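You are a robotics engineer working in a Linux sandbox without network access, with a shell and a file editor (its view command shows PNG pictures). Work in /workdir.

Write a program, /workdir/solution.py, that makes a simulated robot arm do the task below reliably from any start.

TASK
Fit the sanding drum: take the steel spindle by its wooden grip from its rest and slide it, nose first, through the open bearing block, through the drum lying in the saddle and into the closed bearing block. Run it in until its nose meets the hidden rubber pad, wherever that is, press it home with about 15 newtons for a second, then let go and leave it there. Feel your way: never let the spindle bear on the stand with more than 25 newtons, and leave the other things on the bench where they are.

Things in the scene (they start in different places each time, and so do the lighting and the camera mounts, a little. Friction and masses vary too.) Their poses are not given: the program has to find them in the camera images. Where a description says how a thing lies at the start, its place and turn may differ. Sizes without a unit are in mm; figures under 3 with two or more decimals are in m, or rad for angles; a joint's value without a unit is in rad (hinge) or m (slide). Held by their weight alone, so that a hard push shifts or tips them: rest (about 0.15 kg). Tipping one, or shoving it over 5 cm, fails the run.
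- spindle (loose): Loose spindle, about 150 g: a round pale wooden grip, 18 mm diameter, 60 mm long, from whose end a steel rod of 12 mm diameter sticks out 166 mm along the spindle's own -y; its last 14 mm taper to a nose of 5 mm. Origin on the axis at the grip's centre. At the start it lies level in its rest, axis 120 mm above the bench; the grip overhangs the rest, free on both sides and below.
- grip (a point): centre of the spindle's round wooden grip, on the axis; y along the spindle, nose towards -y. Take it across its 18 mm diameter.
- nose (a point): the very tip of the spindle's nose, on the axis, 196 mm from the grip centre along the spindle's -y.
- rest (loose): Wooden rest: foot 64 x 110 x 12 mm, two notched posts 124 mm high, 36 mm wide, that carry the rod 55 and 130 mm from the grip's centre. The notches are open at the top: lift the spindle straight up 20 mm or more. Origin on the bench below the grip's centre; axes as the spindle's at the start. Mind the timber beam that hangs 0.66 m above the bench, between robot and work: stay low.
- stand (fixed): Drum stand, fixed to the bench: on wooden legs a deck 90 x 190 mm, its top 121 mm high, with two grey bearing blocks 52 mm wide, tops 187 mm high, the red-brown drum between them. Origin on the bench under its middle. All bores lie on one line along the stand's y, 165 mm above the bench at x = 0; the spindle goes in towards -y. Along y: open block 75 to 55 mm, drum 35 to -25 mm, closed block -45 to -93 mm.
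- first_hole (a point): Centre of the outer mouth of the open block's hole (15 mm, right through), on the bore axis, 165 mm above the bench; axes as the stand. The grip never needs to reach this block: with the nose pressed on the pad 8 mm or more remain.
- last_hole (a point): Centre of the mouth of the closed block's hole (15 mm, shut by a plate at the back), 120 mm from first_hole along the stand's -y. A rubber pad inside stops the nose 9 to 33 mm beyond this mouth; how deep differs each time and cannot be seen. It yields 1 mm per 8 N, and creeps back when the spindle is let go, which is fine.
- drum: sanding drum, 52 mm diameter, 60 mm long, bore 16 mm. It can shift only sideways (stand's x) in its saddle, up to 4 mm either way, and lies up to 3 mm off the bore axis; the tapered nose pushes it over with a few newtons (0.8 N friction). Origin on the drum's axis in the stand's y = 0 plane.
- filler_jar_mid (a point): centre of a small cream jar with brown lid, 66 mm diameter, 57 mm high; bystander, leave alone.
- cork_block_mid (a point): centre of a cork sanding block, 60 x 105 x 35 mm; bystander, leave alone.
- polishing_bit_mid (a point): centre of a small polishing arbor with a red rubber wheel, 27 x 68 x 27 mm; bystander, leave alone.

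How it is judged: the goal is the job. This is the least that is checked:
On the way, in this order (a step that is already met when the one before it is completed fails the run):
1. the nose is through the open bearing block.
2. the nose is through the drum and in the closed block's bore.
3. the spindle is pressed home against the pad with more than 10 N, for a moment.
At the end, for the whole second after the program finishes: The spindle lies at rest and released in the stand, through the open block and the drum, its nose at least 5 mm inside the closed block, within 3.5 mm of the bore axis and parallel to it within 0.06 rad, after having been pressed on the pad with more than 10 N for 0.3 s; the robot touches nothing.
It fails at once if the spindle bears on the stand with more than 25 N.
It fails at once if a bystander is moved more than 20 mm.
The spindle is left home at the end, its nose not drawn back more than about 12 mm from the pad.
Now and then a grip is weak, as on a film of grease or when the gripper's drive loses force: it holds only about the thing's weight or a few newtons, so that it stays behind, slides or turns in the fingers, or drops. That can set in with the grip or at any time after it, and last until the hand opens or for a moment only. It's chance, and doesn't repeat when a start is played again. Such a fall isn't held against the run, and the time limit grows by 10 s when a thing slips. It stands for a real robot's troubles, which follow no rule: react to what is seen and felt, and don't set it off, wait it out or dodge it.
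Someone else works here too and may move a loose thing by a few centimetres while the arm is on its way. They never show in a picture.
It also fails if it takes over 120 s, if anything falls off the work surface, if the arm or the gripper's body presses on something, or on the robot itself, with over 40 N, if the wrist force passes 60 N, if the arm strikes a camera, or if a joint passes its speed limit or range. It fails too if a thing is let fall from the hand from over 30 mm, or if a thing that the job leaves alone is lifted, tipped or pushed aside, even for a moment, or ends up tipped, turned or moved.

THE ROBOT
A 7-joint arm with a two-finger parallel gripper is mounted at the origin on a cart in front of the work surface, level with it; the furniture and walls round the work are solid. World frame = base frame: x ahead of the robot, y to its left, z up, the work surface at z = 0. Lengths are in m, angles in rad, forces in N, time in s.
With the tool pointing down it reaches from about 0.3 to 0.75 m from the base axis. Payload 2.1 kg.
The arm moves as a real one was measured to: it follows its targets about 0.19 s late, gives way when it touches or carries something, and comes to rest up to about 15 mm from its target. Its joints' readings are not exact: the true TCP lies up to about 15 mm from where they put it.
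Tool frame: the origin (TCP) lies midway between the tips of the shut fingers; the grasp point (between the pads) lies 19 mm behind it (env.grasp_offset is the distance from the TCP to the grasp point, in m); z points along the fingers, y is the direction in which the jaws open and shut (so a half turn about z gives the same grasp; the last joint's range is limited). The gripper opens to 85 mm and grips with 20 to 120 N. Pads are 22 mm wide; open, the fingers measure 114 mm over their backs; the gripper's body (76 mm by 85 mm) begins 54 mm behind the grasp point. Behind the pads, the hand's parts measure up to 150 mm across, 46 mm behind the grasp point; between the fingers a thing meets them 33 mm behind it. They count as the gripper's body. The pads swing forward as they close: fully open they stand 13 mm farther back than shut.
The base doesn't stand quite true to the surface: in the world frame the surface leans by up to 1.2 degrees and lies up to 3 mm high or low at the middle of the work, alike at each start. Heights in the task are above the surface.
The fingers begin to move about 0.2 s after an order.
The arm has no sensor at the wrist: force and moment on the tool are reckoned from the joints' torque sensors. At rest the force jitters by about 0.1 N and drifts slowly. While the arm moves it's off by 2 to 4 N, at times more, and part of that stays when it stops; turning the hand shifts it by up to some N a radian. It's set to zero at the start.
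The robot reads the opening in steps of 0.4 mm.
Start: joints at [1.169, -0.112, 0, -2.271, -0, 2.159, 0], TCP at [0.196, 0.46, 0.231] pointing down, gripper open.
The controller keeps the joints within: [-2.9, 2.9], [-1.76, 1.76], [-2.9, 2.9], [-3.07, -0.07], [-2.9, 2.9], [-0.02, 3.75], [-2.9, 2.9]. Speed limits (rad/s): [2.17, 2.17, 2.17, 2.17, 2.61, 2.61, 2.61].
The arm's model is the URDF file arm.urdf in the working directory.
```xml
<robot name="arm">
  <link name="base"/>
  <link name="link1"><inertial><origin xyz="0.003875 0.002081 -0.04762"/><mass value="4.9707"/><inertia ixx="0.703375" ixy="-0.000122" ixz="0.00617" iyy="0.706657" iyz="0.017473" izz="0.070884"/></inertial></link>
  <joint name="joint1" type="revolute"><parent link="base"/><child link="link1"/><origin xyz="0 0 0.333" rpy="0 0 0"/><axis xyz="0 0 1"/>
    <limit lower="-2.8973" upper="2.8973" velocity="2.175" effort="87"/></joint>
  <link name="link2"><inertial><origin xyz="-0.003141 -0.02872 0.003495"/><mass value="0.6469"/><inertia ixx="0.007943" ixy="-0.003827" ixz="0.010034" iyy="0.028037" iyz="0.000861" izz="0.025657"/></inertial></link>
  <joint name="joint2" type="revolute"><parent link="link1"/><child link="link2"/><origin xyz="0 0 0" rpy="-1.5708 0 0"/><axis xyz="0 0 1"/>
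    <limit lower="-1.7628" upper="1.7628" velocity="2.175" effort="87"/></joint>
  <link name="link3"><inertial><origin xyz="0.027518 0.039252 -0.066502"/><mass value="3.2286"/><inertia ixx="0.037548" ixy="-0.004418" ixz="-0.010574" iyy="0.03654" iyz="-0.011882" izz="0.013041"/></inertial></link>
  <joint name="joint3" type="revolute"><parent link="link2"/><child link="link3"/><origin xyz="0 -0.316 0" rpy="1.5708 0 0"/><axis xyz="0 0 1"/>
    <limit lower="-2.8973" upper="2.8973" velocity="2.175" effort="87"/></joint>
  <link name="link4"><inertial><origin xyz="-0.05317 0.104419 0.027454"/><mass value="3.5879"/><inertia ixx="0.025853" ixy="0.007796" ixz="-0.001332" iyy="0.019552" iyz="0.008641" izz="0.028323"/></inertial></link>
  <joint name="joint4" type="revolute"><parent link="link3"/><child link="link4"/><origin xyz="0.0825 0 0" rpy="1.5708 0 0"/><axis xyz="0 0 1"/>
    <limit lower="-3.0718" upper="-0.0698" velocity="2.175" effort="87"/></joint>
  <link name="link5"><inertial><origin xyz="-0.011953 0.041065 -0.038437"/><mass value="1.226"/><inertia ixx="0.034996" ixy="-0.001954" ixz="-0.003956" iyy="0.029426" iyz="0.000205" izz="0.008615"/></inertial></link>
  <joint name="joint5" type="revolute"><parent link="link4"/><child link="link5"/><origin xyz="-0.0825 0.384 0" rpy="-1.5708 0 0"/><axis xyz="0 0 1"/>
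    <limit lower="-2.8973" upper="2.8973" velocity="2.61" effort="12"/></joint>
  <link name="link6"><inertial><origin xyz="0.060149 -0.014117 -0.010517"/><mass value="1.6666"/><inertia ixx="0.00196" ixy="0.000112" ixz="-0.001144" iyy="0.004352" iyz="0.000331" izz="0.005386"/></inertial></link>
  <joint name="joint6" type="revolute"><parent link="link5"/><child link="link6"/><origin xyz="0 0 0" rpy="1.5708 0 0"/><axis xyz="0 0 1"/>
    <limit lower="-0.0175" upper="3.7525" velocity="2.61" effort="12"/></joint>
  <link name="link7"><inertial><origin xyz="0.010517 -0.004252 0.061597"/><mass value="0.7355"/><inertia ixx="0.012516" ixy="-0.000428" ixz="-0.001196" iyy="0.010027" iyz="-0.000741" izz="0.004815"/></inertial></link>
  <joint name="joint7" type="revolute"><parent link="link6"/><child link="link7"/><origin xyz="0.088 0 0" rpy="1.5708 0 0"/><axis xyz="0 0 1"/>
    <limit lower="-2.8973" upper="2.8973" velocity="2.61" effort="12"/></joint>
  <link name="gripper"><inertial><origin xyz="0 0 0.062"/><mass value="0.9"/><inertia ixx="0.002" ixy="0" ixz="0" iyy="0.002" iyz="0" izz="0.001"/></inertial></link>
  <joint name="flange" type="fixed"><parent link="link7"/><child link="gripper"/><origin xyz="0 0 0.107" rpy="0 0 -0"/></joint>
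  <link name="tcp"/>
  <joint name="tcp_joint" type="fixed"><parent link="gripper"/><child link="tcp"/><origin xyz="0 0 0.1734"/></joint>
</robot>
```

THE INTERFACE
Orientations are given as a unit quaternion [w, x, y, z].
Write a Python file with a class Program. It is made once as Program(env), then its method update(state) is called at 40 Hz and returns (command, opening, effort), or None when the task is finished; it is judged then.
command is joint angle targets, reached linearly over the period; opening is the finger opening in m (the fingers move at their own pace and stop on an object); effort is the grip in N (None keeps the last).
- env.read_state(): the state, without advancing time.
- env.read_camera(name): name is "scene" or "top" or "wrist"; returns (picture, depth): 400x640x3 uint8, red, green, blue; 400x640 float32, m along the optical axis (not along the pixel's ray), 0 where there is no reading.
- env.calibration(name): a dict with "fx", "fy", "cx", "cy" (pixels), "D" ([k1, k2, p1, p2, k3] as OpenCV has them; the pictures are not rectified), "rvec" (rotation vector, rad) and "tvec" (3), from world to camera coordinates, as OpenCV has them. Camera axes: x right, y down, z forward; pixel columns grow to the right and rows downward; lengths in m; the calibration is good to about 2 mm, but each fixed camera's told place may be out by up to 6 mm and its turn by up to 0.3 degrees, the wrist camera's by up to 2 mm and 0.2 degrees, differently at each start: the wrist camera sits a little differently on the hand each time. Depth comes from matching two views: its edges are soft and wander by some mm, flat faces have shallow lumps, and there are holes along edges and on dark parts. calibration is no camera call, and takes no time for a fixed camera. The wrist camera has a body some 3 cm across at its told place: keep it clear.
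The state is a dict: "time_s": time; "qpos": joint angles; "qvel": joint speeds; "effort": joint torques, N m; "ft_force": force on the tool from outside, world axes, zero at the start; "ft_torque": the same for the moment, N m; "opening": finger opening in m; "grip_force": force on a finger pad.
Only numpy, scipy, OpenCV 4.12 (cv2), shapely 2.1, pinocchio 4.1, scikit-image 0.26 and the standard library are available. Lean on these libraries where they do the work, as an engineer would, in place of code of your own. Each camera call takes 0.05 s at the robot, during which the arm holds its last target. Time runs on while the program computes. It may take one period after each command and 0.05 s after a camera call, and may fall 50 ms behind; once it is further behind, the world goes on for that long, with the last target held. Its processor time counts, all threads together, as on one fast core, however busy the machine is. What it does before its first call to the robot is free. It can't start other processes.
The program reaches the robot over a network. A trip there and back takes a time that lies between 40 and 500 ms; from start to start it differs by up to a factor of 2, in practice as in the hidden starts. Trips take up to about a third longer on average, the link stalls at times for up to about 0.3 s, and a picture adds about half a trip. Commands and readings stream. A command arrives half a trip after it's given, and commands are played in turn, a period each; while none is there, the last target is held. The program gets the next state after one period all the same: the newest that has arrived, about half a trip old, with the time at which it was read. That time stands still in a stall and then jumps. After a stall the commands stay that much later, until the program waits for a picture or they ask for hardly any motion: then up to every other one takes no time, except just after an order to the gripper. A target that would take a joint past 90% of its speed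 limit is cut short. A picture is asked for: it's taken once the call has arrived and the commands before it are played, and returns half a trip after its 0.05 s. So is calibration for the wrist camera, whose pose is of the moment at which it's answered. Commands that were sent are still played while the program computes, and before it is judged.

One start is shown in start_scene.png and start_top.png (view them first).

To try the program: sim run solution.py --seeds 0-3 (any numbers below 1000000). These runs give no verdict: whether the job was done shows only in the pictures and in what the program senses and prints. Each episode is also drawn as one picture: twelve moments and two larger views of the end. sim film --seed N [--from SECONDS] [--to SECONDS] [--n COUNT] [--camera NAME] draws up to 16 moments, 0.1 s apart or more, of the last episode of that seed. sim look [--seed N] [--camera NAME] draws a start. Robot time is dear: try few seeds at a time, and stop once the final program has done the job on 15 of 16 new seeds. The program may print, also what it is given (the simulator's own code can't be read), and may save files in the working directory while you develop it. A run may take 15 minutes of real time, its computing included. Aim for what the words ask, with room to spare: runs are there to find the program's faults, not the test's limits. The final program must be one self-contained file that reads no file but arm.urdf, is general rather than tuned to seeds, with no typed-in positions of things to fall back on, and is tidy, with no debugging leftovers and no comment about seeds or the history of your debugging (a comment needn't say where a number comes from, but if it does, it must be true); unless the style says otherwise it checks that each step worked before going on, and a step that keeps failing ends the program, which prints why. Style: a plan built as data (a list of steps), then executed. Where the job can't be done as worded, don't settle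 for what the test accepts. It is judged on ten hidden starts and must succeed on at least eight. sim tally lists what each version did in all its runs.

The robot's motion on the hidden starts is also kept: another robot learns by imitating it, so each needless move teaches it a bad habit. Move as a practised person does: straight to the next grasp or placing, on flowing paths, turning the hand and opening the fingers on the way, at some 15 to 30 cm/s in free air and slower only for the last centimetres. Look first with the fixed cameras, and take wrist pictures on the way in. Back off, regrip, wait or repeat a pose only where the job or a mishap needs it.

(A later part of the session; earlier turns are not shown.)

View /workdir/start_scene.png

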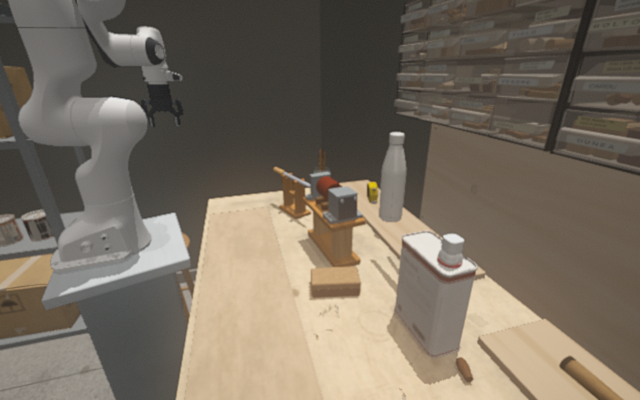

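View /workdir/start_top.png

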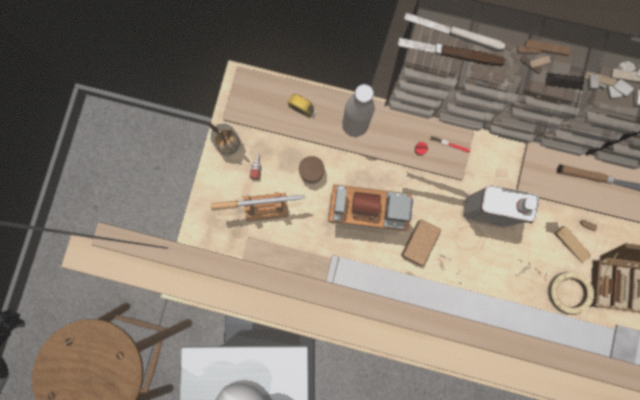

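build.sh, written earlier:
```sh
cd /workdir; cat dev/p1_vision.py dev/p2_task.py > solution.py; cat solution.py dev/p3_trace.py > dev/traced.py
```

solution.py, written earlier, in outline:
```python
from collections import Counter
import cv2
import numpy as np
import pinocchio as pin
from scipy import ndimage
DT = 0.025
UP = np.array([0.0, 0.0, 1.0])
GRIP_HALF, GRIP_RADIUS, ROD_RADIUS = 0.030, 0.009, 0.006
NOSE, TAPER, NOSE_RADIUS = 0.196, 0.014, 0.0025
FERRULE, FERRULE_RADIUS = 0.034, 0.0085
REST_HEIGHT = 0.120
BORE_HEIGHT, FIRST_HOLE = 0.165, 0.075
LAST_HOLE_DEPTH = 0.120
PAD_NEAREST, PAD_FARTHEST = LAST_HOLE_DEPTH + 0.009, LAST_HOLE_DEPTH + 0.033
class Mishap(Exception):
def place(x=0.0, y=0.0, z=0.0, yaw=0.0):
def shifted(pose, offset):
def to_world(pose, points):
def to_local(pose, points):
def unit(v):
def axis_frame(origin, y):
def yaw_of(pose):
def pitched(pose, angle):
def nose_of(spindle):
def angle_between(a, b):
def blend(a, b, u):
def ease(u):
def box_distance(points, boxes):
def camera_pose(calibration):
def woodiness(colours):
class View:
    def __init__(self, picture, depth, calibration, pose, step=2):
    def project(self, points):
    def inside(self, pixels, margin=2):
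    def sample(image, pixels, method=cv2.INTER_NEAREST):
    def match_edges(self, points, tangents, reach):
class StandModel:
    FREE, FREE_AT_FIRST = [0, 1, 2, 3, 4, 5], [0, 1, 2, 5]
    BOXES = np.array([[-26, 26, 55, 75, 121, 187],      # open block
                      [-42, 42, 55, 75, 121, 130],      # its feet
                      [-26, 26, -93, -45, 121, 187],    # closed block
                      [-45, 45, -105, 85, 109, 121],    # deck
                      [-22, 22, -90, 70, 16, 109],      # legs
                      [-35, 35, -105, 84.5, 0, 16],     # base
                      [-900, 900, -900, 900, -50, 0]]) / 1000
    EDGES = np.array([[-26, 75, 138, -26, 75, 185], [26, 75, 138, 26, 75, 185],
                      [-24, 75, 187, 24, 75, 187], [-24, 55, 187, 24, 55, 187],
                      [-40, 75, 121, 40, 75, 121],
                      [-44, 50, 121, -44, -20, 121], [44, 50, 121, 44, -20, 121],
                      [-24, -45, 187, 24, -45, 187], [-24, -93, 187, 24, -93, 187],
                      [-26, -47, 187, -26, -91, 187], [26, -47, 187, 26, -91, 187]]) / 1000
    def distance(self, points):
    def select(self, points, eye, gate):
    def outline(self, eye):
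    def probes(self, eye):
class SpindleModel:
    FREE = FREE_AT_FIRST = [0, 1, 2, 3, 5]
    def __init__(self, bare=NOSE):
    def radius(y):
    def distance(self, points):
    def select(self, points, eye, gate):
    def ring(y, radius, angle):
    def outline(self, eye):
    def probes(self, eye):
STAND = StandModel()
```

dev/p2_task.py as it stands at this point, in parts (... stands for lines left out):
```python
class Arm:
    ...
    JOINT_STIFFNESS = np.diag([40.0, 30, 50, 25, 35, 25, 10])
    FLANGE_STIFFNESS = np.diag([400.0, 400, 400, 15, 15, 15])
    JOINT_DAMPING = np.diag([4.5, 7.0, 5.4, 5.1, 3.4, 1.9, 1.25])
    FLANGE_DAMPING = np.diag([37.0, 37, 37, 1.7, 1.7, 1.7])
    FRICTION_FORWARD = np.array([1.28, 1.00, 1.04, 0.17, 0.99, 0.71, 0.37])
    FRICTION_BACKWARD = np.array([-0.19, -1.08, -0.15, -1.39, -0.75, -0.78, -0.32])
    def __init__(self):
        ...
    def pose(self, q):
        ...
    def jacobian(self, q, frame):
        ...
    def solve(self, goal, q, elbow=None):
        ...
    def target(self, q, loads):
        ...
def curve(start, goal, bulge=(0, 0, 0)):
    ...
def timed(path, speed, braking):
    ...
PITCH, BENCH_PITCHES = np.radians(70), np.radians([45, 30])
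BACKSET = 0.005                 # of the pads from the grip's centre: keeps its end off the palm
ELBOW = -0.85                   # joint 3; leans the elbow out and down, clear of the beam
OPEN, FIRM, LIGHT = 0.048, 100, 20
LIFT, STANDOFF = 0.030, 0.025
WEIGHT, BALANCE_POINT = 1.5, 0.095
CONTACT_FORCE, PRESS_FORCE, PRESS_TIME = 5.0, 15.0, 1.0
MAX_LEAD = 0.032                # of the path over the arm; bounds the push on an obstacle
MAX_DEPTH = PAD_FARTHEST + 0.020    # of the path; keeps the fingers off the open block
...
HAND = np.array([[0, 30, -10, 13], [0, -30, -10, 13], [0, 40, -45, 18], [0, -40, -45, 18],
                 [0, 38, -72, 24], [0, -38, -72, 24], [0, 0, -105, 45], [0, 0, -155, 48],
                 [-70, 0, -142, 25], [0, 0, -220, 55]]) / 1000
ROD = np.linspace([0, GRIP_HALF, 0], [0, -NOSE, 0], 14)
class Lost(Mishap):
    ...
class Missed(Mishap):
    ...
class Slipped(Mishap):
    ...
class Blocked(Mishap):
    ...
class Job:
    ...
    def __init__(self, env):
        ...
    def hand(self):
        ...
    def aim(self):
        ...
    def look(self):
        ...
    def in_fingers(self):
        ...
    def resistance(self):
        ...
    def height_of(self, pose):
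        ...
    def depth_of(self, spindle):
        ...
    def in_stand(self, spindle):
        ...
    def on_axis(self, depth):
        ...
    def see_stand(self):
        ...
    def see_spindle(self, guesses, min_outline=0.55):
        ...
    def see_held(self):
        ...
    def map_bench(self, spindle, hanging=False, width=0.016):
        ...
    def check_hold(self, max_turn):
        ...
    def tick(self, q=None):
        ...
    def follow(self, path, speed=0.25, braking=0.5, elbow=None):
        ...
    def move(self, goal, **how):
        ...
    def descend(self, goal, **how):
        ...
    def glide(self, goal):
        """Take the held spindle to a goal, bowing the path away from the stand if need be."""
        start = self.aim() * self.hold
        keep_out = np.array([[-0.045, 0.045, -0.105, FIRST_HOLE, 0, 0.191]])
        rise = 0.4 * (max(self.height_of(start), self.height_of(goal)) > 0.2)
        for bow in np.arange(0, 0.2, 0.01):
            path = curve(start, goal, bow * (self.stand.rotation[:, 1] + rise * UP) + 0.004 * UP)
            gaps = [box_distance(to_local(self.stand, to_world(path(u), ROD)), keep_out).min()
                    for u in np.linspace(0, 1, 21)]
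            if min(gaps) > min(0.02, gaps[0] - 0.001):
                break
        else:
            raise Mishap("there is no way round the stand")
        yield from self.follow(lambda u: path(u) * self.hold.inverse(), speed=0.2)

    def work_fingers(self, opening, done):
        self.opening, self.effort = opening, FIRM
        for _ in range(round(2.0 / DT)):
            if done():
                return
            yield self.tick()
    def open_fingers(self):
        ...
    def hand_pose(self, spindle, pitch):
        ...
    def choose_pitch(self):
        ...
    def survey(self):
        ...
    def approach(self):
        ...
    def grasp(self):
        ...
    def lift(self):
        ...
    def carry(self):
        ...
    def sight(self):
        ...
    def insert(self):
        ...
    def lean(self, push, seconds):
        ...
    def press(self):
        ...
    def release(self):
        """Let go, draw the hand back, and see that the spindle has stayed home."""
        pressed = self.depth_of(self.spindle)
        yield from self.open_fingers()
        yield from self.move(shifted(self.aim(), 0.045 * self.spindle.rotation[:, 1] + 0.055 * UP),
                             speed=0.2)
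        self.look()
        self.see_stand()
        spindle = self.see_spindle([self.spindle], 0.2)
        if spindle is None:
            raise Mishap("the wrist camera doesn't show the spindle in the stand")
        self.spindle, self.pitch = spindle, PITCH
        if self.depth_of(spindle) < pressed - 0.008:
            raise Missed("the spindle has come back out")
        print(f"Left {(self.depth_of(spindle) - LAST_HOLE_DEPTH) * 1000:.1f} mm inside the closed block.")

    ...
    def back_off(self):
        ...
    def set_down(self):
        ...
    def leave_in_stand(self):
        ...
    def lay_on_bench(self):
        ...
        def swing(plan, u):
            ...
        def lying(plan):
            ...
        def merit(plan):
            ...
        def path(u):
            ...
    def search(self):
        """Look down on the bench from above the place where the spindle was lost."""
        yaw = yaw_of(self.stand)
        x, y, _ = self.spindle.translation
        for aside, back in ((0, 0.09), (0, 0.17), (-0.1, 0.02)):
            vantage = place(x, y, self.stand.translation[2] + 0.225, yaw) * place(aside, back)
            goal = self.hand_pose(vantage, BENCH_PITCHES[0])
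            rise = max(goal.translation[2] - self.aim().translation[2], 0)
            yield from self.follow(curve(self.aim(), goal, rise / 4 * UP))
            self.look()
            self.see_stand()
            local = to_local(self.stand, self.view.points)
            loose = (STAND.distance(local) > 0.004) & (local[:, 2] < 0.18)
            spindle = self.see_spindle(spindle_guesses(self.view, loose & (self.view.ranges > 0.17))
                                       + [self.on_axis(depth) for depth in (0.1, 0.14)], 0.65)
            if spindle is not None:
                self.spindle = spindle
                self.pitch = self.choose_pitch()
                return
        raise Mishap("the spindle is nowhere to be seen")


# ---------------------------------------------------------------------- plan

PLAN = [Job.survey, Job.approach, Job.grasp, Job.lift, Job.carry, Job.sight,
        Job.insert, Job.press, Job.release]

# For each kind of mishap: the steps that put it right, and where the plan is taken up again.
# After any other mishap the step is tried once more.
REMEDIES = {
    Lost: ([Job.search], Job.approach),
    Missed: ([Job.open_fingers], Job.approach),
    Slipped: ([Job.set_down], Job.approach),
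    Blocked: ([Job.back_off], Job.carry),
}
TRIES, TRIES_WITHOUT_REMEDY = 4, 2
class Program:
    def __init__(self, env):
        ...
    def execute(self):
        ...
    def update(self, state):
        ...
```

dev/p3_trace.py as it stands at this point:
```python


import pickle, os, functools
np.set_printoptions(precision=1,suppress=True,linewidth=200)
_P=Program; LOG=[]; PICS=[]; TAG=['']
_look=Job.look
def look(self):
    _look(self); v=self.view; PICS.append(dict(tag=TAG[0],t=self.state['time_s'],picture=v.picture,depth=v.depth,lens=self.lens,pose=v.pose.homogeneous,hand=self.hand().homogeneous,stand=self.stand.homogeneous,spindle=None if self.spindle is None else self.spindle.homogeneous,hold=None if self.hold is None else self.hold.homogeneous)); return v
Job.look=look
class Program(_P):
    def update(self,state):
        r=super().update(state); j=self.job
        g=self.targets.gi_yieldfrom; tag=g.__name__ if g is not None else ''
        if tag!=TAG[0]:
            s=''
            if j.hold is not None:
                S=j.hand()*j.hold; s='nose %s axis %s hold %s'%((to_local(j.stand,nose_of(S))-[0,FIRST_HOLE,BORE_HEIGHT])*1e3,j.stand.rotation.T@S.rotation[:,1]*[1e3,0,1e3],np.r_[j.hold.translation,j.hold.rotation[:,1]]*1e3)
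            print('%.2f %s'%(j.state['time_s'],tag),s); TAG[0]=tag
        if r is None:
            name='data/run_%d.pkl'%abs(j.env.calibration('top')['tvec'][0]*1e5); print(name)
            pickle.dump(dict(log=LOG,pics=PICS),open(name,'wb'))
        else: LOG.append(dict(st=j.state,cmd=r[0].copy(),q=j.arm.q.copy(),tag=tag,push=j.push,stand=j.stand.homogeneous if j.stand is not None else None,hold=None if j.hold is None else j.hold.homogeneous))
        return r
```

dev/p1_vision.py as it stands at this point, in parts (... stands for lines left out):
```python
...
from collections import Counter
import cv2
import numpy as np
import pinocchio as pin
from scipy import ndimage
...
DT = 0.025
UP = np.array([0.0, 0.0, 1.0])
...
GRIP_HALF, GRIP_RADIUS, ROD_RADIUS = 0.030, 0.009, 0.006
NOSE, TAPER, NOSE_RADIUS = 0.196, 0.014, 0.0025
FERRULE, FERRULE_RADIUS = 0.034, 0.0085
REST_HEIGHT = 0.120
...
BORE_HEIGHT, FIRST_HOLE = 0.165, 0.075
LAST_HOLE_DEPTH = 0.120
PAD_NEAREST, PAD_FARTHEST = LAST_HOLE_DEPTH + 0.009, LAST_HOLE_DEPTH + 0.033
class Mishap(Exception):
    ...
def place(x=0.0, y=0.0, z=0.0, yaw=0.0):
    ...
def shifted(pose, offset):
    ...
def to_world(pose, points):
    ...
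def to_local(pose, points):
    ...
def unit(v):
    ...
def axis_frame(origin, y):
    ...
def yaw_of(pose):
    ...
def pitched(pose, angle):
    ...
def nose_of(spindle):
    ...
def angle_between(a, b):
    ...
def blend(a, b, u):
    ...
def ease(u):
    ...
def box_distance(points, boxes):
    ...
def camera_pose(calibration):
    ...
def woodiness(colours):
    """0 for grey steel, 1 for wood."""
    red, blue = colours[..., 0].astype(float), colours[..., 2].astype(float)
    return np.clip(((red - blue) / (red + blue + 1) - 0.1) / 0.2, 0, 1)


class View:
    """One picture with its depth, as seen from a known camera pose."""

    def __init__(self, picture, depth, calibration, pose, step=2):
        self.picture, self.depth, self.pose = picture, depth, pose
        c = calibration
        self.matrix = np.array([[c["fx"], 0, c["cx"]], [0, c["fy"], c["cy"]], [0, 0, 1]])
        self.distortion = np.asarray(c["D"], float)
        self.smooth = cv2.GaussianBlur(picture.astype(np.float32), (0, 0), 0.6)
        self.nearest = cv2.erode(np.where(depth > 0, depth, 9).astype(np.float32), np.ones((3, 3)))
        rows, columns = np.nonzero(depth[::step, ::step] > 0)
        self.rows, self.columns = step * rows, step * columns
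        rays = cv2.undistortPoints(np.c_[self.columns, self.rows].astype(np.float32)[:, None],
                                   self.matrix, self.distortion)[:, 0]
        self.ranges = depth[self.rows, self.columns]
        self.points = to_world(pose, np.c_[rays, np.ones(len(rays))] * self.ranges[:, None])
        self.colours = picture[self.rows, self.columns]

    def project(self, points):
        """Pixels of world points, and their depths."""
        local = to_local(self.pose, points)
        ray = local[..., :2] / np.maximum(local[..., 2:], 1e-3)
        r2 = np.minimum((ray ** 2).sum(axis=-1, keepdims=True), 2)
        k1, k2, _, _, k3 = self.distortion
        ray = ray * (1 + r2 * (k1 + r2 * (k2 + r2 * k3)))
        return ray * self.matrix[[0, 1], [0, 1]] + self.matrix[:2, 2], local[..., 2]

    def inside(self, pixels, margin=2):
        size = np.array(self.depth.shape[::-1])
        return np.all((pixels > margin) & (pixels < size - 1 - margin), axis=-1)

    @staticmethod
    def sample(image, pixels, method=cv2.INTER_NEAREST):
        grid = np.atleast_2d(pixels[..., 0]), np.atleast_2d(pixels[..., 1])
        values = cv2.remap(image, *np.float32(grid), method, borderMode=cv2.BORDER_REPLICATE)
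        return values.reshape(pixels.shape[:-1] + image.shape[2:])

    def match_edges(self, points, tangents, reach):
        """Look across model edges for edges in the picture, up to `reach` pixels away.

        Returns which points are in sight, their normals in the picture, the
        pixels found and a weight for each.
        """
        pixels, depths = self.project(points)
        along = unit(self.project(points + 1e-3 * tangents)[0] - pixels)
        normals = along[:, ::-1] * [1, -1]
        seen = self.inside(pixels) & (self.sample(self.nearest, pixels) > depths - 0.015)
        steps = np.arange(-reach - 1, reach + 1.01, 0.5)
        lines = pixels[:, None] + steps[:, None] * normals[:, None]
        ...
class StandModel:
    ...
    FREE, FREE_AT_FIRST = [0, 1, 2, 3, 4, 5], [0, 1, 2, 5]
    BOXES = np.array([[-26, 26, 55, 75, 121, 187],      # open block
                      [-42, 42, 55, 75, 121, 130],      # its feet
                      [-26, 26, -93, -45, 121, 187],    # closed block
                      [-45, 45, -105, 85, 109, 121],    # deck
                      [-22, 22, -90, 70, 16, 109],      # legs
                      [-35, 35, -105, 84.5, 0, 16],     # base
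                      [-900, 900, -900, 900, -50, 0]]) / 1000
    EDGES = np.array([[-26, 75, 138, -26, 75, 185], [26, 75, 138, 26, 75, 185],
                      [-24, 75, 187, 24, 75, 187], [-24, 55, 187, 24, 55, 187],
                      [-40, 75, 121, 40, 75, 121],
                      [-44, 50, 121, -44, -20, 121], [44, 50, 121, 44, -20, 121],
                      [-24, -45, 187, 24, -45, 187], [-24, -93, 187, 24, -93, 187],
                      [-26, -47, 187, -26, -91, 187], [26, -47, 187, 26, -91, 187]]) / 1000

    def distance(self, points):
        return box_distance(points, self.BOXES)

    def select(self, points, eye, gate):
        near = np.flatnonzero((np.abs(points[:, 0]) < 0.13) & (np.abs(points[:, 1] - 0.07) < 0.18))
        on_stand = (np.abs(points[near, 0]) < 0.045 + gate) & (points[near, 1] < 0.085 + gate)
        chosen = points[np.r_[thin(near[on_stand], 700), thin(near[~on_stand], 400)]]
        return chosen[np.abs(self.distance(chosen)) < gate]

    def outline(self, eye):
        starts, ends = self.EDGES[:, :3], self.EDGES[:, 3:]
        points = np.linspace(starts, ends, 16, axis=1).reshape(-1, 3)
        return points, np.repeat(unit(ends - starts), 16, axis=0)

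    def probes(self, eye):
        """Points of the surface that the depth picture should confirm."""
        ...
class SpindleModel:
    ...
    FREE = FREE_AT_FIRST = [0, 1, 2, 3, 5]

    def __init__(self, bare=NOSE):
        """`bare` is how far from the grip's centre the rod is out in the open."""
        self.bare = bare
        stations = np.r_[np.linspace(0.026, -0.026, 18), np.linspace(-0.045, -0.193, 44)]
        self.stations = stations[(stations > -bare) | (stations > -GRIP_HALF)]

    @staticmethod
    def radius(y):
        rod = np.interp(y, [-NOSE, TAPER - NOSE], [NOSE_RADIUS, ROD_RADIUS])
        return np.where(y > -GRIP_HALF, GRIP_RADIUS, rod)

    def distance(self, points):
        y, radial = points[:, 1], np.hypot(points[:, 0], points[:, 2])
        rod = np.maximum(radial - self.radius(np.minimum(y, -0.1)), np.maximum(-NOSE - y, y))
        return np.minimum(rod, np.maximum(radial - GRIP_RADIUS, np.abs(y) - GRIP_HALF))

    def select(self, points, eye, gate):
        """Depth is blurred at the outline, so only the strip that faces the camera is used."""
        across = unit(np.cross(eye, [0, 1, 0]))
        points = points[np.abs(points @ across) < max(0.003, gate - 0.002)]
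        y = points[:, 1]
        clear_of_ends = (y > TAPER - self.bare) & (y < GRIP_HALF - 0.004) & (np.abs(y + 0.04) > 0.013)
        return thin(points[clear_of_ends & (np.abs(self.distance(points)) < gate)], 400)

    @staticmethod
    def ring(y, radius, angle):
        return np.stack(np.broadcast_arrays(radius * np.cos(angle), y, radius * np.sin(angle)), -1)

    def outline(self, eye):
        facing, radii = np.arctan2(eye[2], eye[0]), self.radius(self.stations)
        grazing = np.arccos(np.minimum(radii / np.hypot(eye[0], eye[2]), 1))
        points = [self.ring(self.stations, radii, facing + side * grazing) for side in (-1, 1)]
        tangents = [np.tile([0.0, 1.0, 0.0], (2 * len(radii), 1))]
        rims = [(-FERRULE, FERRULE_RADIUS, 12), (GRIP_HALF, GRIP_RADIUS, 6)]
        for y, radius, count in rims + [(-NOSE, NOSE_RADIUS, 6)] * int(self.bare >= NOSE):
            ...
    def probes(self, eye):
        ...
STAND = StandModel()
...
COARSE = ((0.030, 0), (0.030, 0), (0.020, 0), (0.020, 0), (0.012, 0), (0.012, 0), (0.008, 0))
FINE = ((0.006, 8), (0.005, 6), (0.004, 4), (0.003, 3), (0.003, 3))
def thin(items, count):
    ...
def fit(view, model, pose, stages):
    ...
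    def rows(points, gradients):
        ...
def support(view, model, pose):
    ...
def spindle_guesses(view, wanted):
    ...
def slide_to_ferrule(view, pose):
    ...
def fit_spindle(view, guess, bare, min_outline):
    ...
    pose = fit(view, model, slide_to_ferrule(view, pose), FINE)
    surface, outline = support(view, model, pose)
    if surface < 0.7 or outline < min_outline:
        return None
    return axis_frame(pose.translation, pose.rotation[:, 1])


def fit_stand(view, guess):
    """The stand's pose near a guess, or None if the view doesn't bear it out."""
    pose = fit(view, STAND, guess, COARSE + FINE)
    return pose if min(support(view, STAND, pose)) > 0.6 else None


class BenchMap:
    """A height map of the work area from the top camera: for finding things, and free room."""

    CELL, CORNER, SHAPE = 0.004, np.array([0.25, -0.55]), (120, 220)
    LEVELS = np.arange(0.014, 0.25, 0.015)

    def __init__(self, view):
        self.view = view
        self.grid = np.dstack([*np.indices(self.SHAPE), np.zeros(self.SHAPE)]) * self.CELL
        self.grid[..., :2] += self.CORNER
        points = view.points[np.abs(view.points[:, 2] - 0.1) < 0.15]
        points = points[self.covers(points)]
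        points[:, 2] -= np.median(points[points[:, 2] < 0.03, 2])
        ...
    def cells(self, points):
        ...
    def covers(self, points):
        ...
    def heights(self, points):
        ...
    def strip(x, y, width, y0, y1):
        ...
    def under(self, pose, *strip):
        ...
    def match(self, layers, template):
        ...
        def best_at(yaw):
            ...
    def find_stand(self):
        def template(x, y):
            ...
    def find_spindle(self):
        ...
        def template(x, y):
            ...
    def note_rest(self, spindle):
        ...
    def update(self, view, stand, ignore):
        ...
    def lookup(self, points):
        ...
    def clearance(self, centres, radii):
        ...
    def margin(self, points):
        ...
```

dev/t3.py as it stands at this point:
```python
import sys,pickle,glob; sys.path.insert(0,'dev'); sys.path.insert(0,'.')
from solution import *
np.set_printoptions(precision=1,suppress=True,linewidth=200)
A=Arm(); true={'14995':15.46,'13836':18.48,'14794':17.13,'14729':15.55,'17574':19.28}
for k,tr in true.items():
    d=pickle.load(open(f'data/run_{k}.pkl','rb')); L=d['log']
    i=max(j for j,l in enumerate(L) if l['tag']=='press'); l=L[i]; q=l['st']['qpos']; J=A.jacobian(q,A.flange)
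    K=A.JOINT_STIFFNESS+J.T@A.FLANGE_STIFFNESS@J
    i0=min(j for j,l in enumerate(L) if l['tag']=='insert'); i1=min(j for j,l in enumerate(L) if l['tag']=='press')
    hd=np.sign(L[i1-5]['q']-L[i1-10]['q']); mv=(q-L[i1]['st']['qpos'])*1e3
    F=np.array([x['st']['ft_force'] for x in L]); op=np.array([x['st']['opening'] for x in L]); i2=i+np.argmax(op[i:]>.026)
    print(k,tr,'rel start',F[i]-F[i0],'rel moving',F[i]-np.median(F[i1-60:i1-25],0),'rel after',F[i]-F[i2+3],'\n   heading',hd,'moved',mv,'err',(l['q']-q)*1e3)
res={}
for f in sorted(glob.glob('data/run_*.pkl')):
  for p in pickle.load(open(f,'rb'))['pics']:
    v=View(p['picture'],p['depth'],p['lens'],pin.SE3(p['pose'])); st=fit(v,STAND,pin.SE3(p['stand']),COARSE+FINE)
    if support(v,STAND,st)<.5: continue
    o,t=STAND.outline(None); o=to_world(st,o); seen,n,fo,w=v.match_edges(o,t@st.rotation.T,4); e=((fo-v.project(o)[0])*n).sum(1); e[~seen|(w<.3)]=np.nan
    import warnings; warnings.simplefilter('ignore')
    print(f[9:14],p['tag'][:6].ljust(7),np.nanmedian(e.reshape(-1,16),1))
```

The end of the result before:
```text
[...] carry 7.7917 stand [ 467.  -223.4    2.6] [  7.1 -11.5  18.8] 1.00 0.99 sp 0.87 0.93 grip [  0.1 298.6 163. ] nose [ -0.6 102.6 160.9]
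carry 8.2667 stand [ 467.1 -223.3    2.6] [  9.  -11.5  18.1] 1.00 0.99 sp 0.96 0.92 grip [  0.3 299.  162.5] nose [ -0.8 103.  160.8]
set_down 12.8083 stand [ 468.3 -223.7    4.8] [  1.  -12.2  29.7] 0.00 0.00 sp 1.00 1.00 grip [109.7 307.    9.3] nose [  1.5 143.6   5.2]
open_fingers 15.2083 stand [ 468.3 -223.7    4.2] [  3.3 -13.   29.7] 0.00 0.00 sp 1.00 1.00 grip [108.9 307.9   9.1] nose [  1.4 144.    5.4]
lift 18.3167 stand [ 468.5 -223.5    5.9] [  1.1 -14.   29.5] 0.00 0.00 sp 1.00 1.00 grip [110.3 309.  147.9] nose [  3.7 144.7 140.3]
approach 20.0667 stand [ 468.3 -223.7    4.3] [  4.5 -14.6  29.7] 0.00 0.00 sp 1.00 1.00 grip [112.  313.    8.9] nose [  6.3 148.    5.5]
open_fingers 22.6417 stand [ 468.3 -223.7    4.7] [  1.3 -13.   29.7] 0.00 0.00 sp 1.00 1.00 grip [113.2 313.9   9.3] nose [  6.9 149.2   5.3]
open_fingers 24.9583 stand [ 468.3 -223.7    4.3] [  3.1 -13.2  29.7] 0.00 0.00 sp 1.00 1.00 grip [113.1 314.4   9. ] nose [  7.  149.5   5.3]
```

```bash
cd /workdir; python - <<'E'
def sub(s,a,b):
    assert s.count(a)==1,(s.count(a),a); return s.replace(a,b)
s=open('dev/p2_task.py').read()
s=sub(s,'''        """Let go, draw the hand back, and see that the spindle has stayed home."""
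        pressed = self.depth_of(self.spindle)
''','''        """Let go and draw the hand back."""
''')
s=sub(s,'''                             speed=0.2)
        self.look()
''','''                             speed=0.2)

    def inspect(self):
        """See that the spindle has stayed home."""
        yield self.tick()
        pressed = self.depth_of(self.spindle)
        self.look()
''')
s=sub(s,"Job.press, Job.release]","Job.press, Job.release, Job.inspect]")
open('dev/p2_task.py','w').write(s)
s=open('dev/p3_trace.py').read()
s=sub(s,"            print('%.2f %s'","            if tag=='grasp': s='shift %s'%((j.spindle.translation-j.bench.first_rest.translation)*1e3)+' at %s yaw %.2f'%(j.spindle.translation*1e3,yaw_of(j.spindle))\n            print('%.2f %s'")
s=sub(s,"        return r\n","""        if r is not None and FAULT:
            ftag,delay,n,op=FAULT[0]
            if tag==ftag or CNT[0]>0: CNT[0]+=1
            if CNT[0]>delay*40:
                if CNT[0]>delay*40+n or j.opening>.02: FAULT.pop(0); CNT[0]=0; print('  fault over',j.state['time_s'],j.state['opening'],j.state['grip_force'])
                else: r=(r[0],op,20)
        return r
CNT=[0]; FAULT=[]
""")
open('dev/p3_trace.py','w').write(s)
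E
cat > dev/fault.sh <<'E'
cd /workdir; (cat dev/traced.py; echo "FAULT+=[$1]") > dev/faulty.py; sim run dev/faulty.py --seeds $2 | cut -c1-150
E
sh dev/build.sh; sim run dev/traced.py --seeds 4,7,8,9 | cut -c1-120; sh dev/fault.sh "('carry',0.7,400,0.0172)" 2
```

```text
seed 4: ran (16.96 s, 0.47 s of it while the program computed)
  peaks (forces smoothed over 0.04 s; joint_speed as a share of its limit): {'wrist_N': 14.99, 'joint_speed': 0.29}
  printed:
    0.00 survey 
    0.82 approach 
    3.25 grasp shift [8.5 3.7 3.9] at [403.8 168.2 123.9] yaw 0.72
    4.95 lift nose [ 82.2 171.6 -44. ] axis [-658.1    0.    14.7] hold [  -2.    -1.2  -14.5  339.4   -3.3 -940.6]
    5.94 carry nose [ 71.6 161.9 -16.4] axis [-630.1    0.     3. ] hold [  -1.7    0.1  -12.7  340.6    8.9 -940.2]
    7.70 insert nose [-0.4 27.6 -5.1] axis [-9.   0.  18.4] hold [  -1.8   -0.5  -12.7  336.5    5.5 -941.7]
    11.91 press nose [  -0.9 -142.8   -1.8] axis [0.  0.  4.4] hold [  -1.8   -0.5  -12.7  336.5    5.5 -941.7]
    Pressed home with 14.5 to 15.5 N, 22.4 mm inside the closed block.
    13.50 release nose [  -0.4 -142.6    0.7] axis [10.3  0.  -5.8] hold [  -1.7    0.1  -12.8  343.    15.  -939.2]
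    15.00 inspect 
    Left 19.8 mm inside the closed block.
    15.47  
    data/run_14682.pkl
seed 7: ran (15.98 s, 0.47 s of it while the program computed)
  peaks (forces smoothed over 0.04 s; joint_speed as a share of its limit): {'wrist_N': 16.69, 'joint_speed': 0.31}
  printed:
    0.00 survey 
    0.65 approach 
    3.56 grasp shift [ 3.6 -1.3  4.5] at [521.7   7.7 124.5] yaw -0.02
    5.08 lift nose [ 28.2  55.1 -42.3] axis [-101.3    0.     9.2] hold [  -1.5   -0.7  -14.2  343.6   -0.9 -939.1]
    5.92 carry nose [ 24.3  51.4 -15.5] axis [-64.1   0.    1.8] hold [  -1.2    0.4  -13.2  339.9    7.  -940.4]
    6.93 insert nose [-2.3 24.4 -0.8] axis [-0.3  0.   5.2] hold [  -1.2    0.1  -13.3  338.6    6.  -940.9]
    11.00 press nose [  -2.4 -143.3   -0.9] axis [ 3.5  0.  -1.2] hold [  -1.2    0.1  -13.3  338.6    6.  -940.9]
    Pressed home with 12.9 to 15.4 N, 24.8 mm inside the closed block.
    12.74 release nose [  -2.4 -145.4    1.3] axis [ 10.    0.  -12.8] hold [  -1.1   -0.2  -13.4  347.5   10.2 -937.6]
    14.17 inspect 
    Left 22.2 mm inside the closed block.
    14.54  
    data/run_17197.pkl
seed 8: ran (8.48 s, 0.53 s of it while the program computed)
  peaks (forces smoothed over 0.04 s; joint_speed as a share of its limit): {'wrist_N': 3.34, 'joint_speed': 0.33}
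  printed:
    0.00 survey 
    0.71 approach 
    3.44 grasp shift [5.1 6.2 5. ] at [476.2  83.  125. ] yaw -0.04
    4.90 lift nose [ 30.9  14.2 -42.1] axis [34.8  0.  10.6] hold [  -1.5    0.8  -15.8  342.9   -1.3 -939.4]
    5.70 carry nose [ 24.1  11.  -29.7] axis [66.5  0.  -1. ] hold [  -1.1    0.7  -14.3  341.2    7.5 -940. ]
    Trouble in sight: the wrist camera doesn't show the stand.
    Giving up, sight keeps failing: the wrist camera doesn't show the stand.
    7.05  nose [-2.9 24.5  0.4] axis [2.2 0.  2.9] hold [  -1.     0.8  -14.1  340.4    8.2 -940.2]
    data/run_15114.pkl
seed 9: ran (17.53 s, 0.59 s of it while the program computed)
  peaks (forces smoothed over 0.04 s; joint_speed as a share of its limit): {'wrist_N': 16.74, 'joint_speed': 0.4}
  printed:
    0.00 survey 
    0.95 approach 
    4.05 grasp shift [-3.7 -1.7  8.5] at [574.9  49.6 128.5] yaw -0.20
    5.62 lift nose [ 95.8 -11.5 -37.3] axis [155.8   0.    3.6] hold [  -0.9   -0.6  -14.6  346.3    0.4 -938.1]
    6.62 carry nose [ 92.4 -11.5  -8.8] axis [161.9   0.    6. ] hold [   0.3   -0.7  -13.8  341.5    4.6 -939.9]
    8.20 insert nose [-1.6 21.8 -5.1] axis [ 6.9  0.  -4.9] hold [   0.2   -0.7  -13.9  342.4    3.8 -939.5]
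    12.34 press nose [  -2.1 -141.    -2.4] axis [1.9 0.  5.9] hold [   0.2   -0.7  -13.9  342.4    3.8 -939.5]
    Pressed home with 13.2 to 14.9 N, 21.7 mm inside the closed block.
    13.99 release nose [  -1.5 -142.1    0.3] axis [7.3 0.  2.7] hold [   0.2   -0.7  -14.   349.7   11.7 -936.8]
    15.54 inspect 
    Left 18.9 mm inside the closed block.
    16.04  
    data/run_14229.pkl
seed 4 drawn, picture: /workdir/pics/film_24_4.png
seed 7 drawn, picture: /workdir/pics/film_24_7.png
seed 8 drawn, picture: /workdir/pics/film_24_8.png
seed 9 drawn, picture: /workdir/pics/film_24_9.png
4 run
seed 2: ran (16.47 s, 0.58 s of it while the program computed)
  peaks (forces smoothed over 0.04 s; joint_speed as a share of its limit): {'wrist_N': 16.64, 'joint_speed': 0.41}
  printed:
    0.00 survey 
    0.70 approach 
    3.45 grasp shift [-0.8 -2.7  3.5] at [538.4  63.1 123.5] yaw 0.31
    4.95 lift nose [179.3 131.5 -43.2] axis [-304.     0.     8.8] hold [  -1.9    1.4  -15.2  342.5   -1.6 -939.5]
    5.77 carry nose [168.4 132.8 -14.8] axis [-318.6    0.     4.1] hold [  -1.2   -0.3  -13.7  340.4    3.5 -940.3]
    7.29 insert nose [-2.5 24.1 -1.2] axis [0.  0.  4.2] hold [  -1.1   -0.7  -13.8  339.5    1.  -940.6]
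    11.73 press nose [  -0.7 -153.9   -0.4] axis [ 0.3  0.  -3.4] hold [  -1.1   -0.7  -13.8  339.5    1.  -940.6]
    Pressed home with 15.5 to 16.1 N, 34.5 mm inside the closed block.
    13.28 release nose [   0.8 -154.7    1.2] axis [  0.9   0.  -14.5] hold [  -1.1   -0.8  -13.9  347.3    6.5 -937.7]
      fault over 13.45 0.017297 26.830573976039886
    14.68 inspect 
    Left 31.3 mm inside the closed block.
    15.03  
    data/run_13836.pkl
seed 2 drawn, picture: /workdir/pics/film_25_2.png
1 run
```

```bash
cd /workdir; python dev/show.py 15114
```

View /workdir/pics/w.png

View /workdir/pics/film_24_9.png

```text
approach 3.4417 stand [ 442.4 -196.1   17.2] [ 9.5 30.  20.2] 0.72 0.55 sp 1.00 1.00 grip [ 36.2 279.4 106.3] nose [ 25.2  83.7 105.7]
lift 5.7 stand [ 441.7 -197.3   16.9] [16.6 22.7 21.4] 0.91 0.65 sp 0.94 0.99 grip [ 37.1 281.5 135.1] nose [ 24.1  86.  135.3]
carry 6.7 stand [ 437.7 -199.    15.8] [ 8.7 39.8 14.8] 0.72 0.55 sp 0.95 0.93 grip [ -3.5 296.  169.3] nose [ -2.3 100.1 167.4]
carry 7.05 stand [ 438.4 -197.    15.3] [12.4 37.9  9. ] 0.75 0.56 sp 0.95 0.91 grip [ -5.5 294.5 168.8] nose [ -3.4  98.5 167.5]
```

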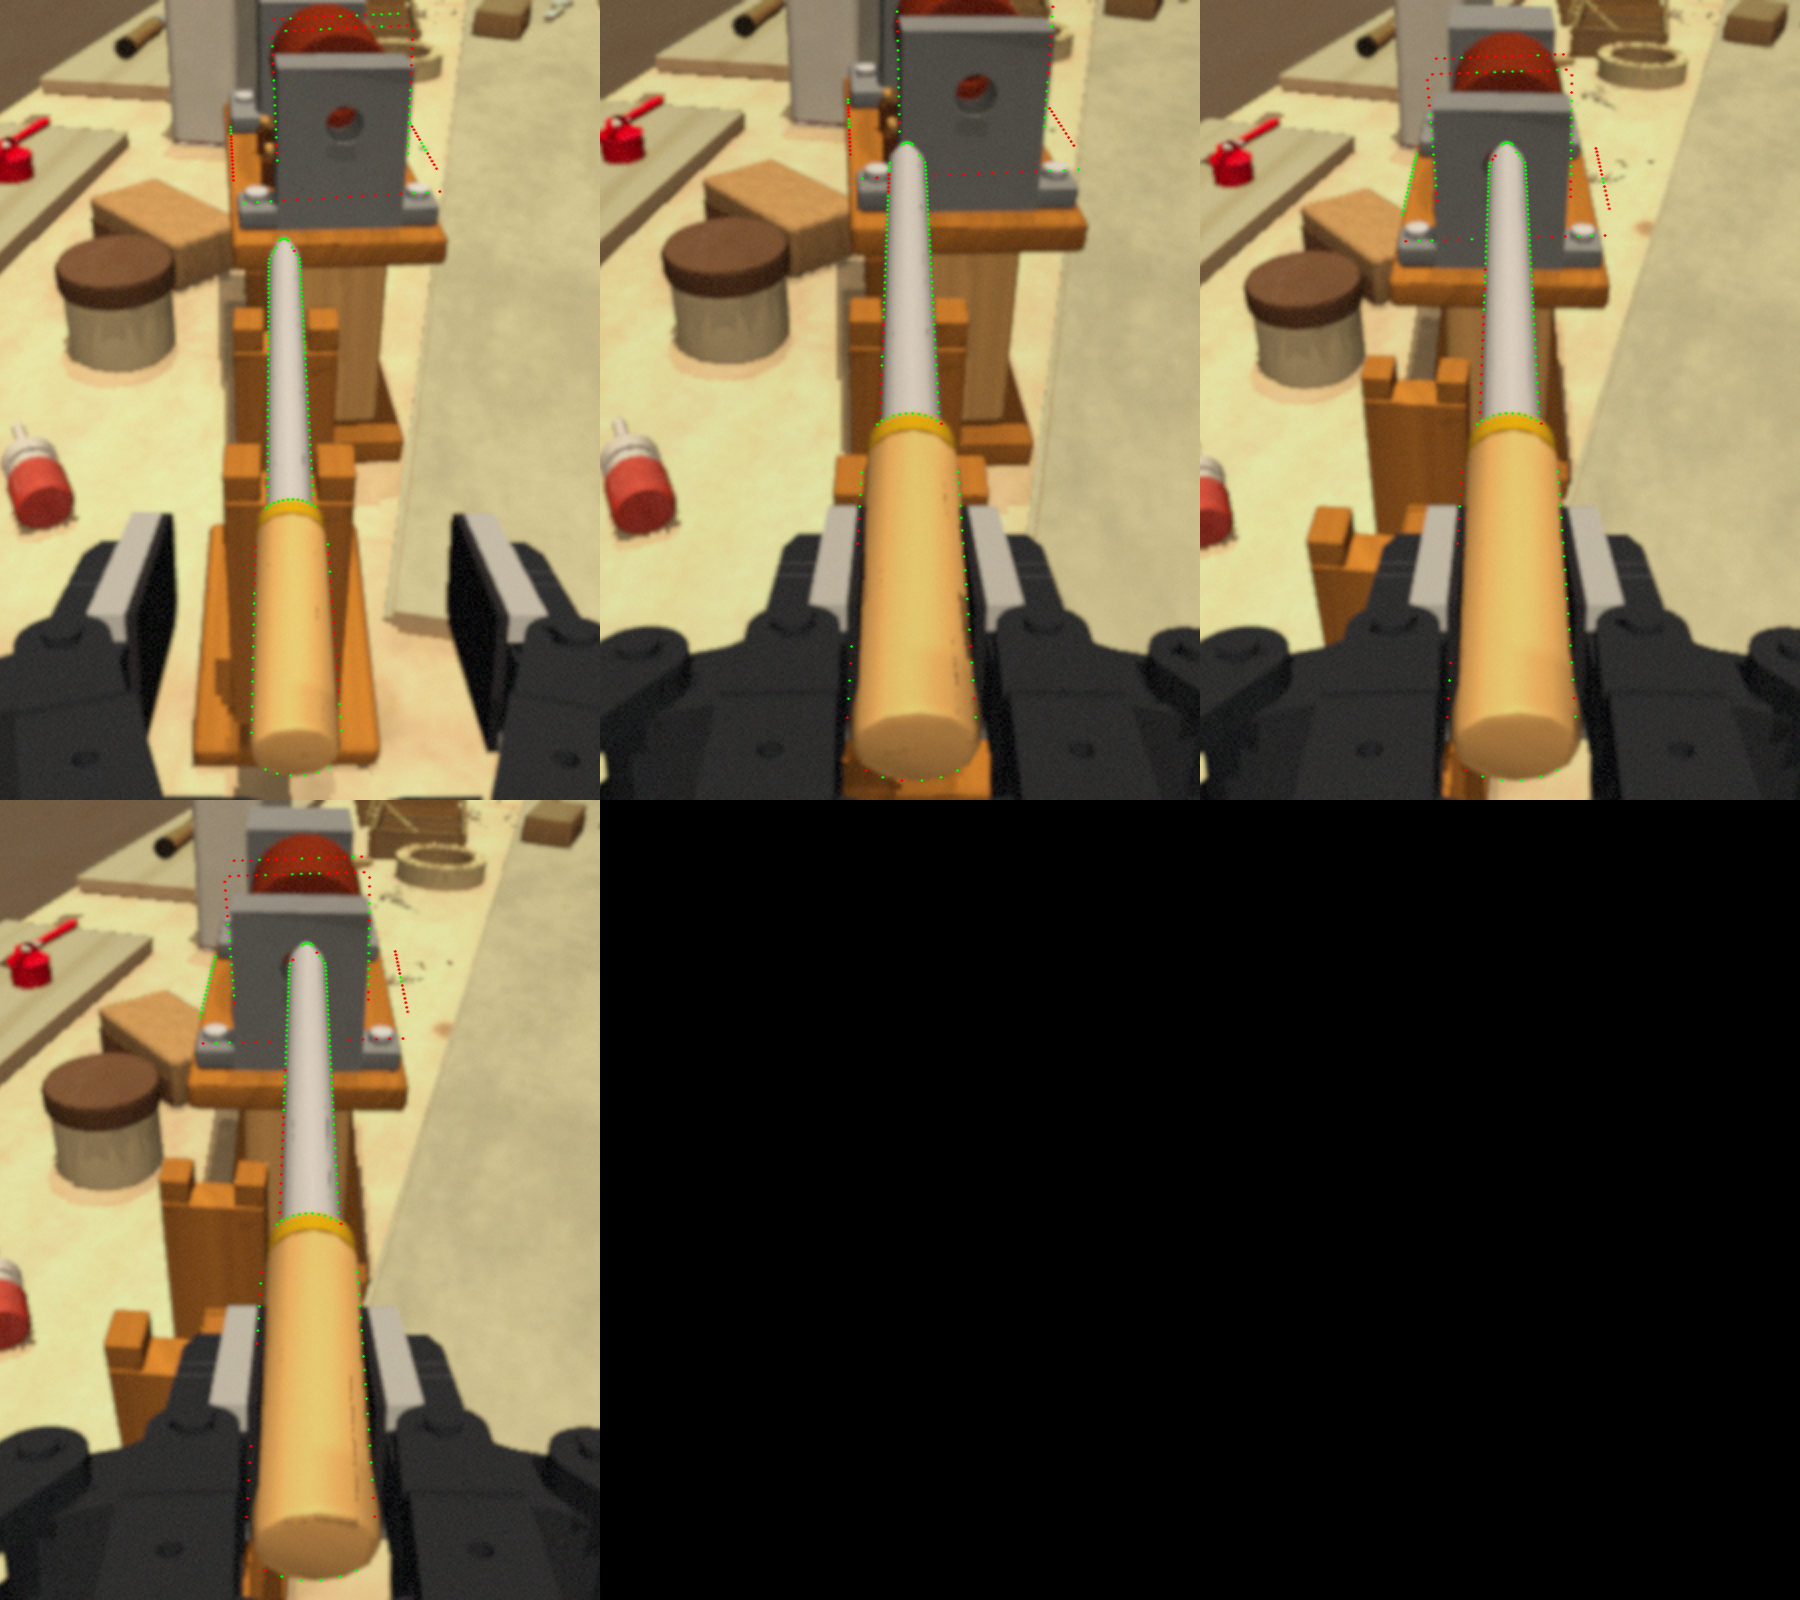

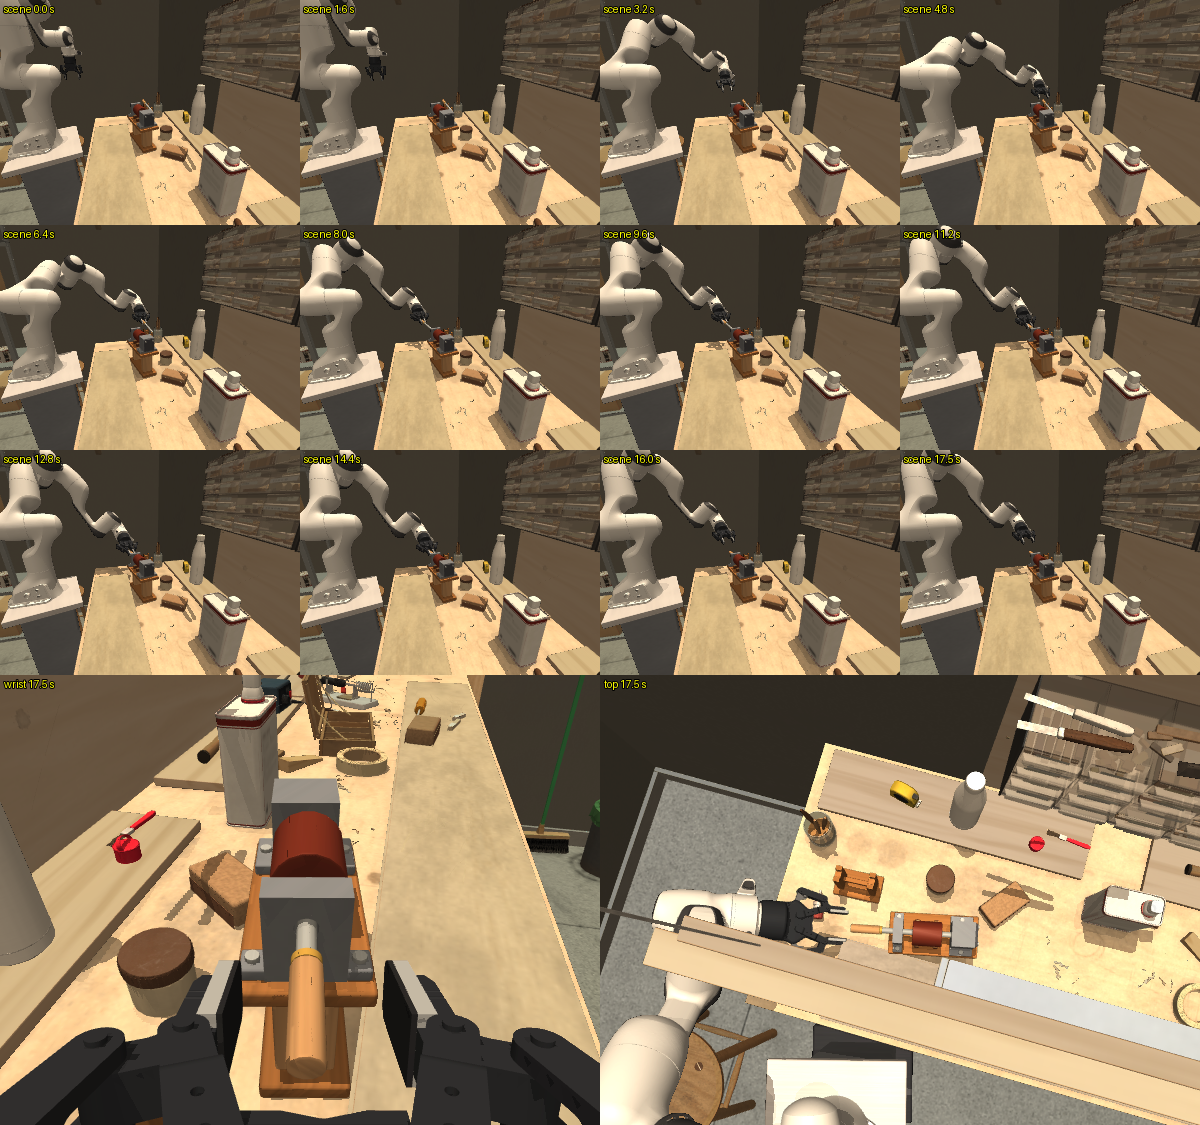

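```bash
cd /workdir; python - <<'E'
def sub(s,a,b):
    assert s.count(a)==1,(s.count(a),a); return s.replace(a,b)
s=open('dev/p1_vision.py').read()
a=s.index("    def select(self, points, eye, gate):\n        near"); b=s.index("    def outline(self, eye):\n        starts")
s=s[:a]+'''    @staticmethod
    def around(points):
        return points[(np.abs(points[:, 0]) < 0.13) & (np.abs(points[:, 1] - 0.07) < 0.18)]

    def select(self, points, eye, gate):
        """Low points must lie close from the start, so that boards on the bench don't count."""
        points = self.around(points)
        high = (points[:, 2] > 0.03) & (np.abs(points[:, 0]) < 0.045 + gate) & (points[:, 1] < 0.085 + gate)
        high, low = thin(points[high], 700), thin(points[points[:, 2] < 0.03], 500)
        return np.vstack([high[np.abs(self.distance(high)) < gate],
                          low[np.abs(self.distance(low)) < min(gate, 0.005)]])

'''+s[b:]
a=s.index("def fit_stand("); b=s.index("class BenchMap")
s=s[:a]+'''def fit_stand(view, guess):
    """The stand's pose near a guess, or None if the view doesn't bear it out."""
    heights = STAND.around(to_local(guess, view.points))[:, 2]
    heights = heights[np.abs(heights) < 0.035]
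    if len(heights) > 200:
        guess = shifted(guess, np.percentile(heights, 15) * UP)
    for x, y in ((0, 0), (0.015, 0), (-0.015, 0), (0, 0.015), (0, -0.015)):
        pose = fit(view, STAND, guess * place(x, y), COARSE + FINE)
        if min(support(view, STAND, pose)) > 0.75:
            return pose
    return None


'''+s[b:]
open('dev/p1_vision.py','w').write(s)
E
sh dev/build.sh; cat > dev/t4.py <<'E'
import sys,pickle,glob; sys.path.insert(0,'dev'); sys.path.insert(0,'.')
from solution import *
from multiprocessing import Pool
np.set_printoptions(precision=1,suppress=True,linewidth=200)
def go(f):
  rng=np.random.default_rng(1); out=[]
  for p in pickle.load(open(f,'rb'))['pics']:
    if p['tag'] not in ('lift','carry'): continue
    v=View(p['picture'],p['depth'],p['lens'],pin.SE3(p['pose'])); ref=fit_stand(v,pin.SE3(p['stand']))
    if ref is None: out.append(f+p['tag']+' NONE'); continue
    E=[];bad=0
    for k in range(12):
        g=place(*(ref.translation+rng.uniform(-1,1,3)*[.025,.025,.018]),yaw_of(ref)+rng.uniform(-.1,.1)); s=fit_stand(v,g)
        if s is None: bad+=1; continue
        h=[0,.075,.165]; E.append(np.r_[to_local(ref,to_world(s,h))-h,pin.log3(ref.rotation.T@s.rotation)]*1e3)
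    out.append('%s %s %.2f %.2f none %d max %s'%(f[9:14],p['tag'],*support(v,STAND,ref),bad,np.abs(E).max(0)))
  return '\n'.join(out)
print('\n'.join(Pool(4).map(go,sorted(glob.glob('data/run_*.pkl')))))
E
OMP_NUM_THREADS=1 OPENBLAS_NUM_THREADS=1 python dev/t4.py
```

```text
13836 lift 1.00 0.97 none 0 max [0.  0.  0.  1.  2.4 1.1]
13836 carry 1.00 0.97 none 0 max [0.  0.  0.  0.4 0.9 0.7]
14229 lift 1.00 0.83 none 0 max [0.1 0.  0.1 0.6 1.  0.6]
14229 carry 1.00 0.98 none 0 max [0.  0.  0.  1.1 1.9 1.6]
14314 lift 1.00 0.99 none 0 max [0.1 0.  0.  1.3 1.8 1.5]
14682 lift 1.00 0.78 none 0 max [0.1 0.1 0.1 0.8 2.1 6. ]
14682 carry 1.00 0.98 none 0 max [0.  0.  0.1 1.  1.5 1.1]
14729 lift 1.00 0.95 none 0 max [0.  0.  0.1 0.7 0.6 1.8]
14729 carry 1.00 0.97 none 0 max [0.  0.  0.  0.6 0.5 1.7]
14794 lift 1.00 0.98 none 0 max [0.  0.  0.1 0.9 0.9 1.1]
14794 carry 1.00 0.97 none 0 max [0.  0.  0.1 1.5 1.7 1.6]
14995 lift 1.00 0.96 none 0 max [0.  0.  0.1 0.9 0.7 0.3]
14995 carry 1.00 0.97 none 0 max [0.1 0.  0.1 1.  1.4 1.5]
15114 lift 1.00 1.00 none 0 max [0.1 0.  0.1 1.4 1.3 6.4]
15114 carry 1.00 0.98 none 0 max [0.  0.  0.1 0.6 1.9 0.7]
15114 carry 0.95 0.93 none 0 max [0.  0.  0.1 1.  1.9 3.3]
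17197 lift 1.00 0.98 none 0 max [0.  0.  0.  0.7 1.  0.5]
17197 carry 1.00 0.95 none 1 max [0.  0.  0.  0.8 1.1 0.8]
17574 lift 1.00 0.98 none 0 max [0.1 0.  0.1 1.  2.6 2.5]
17574 carry 1.00 0.97 none 0 max [0.  0.  0.  0.7 0.8 0.7]
```

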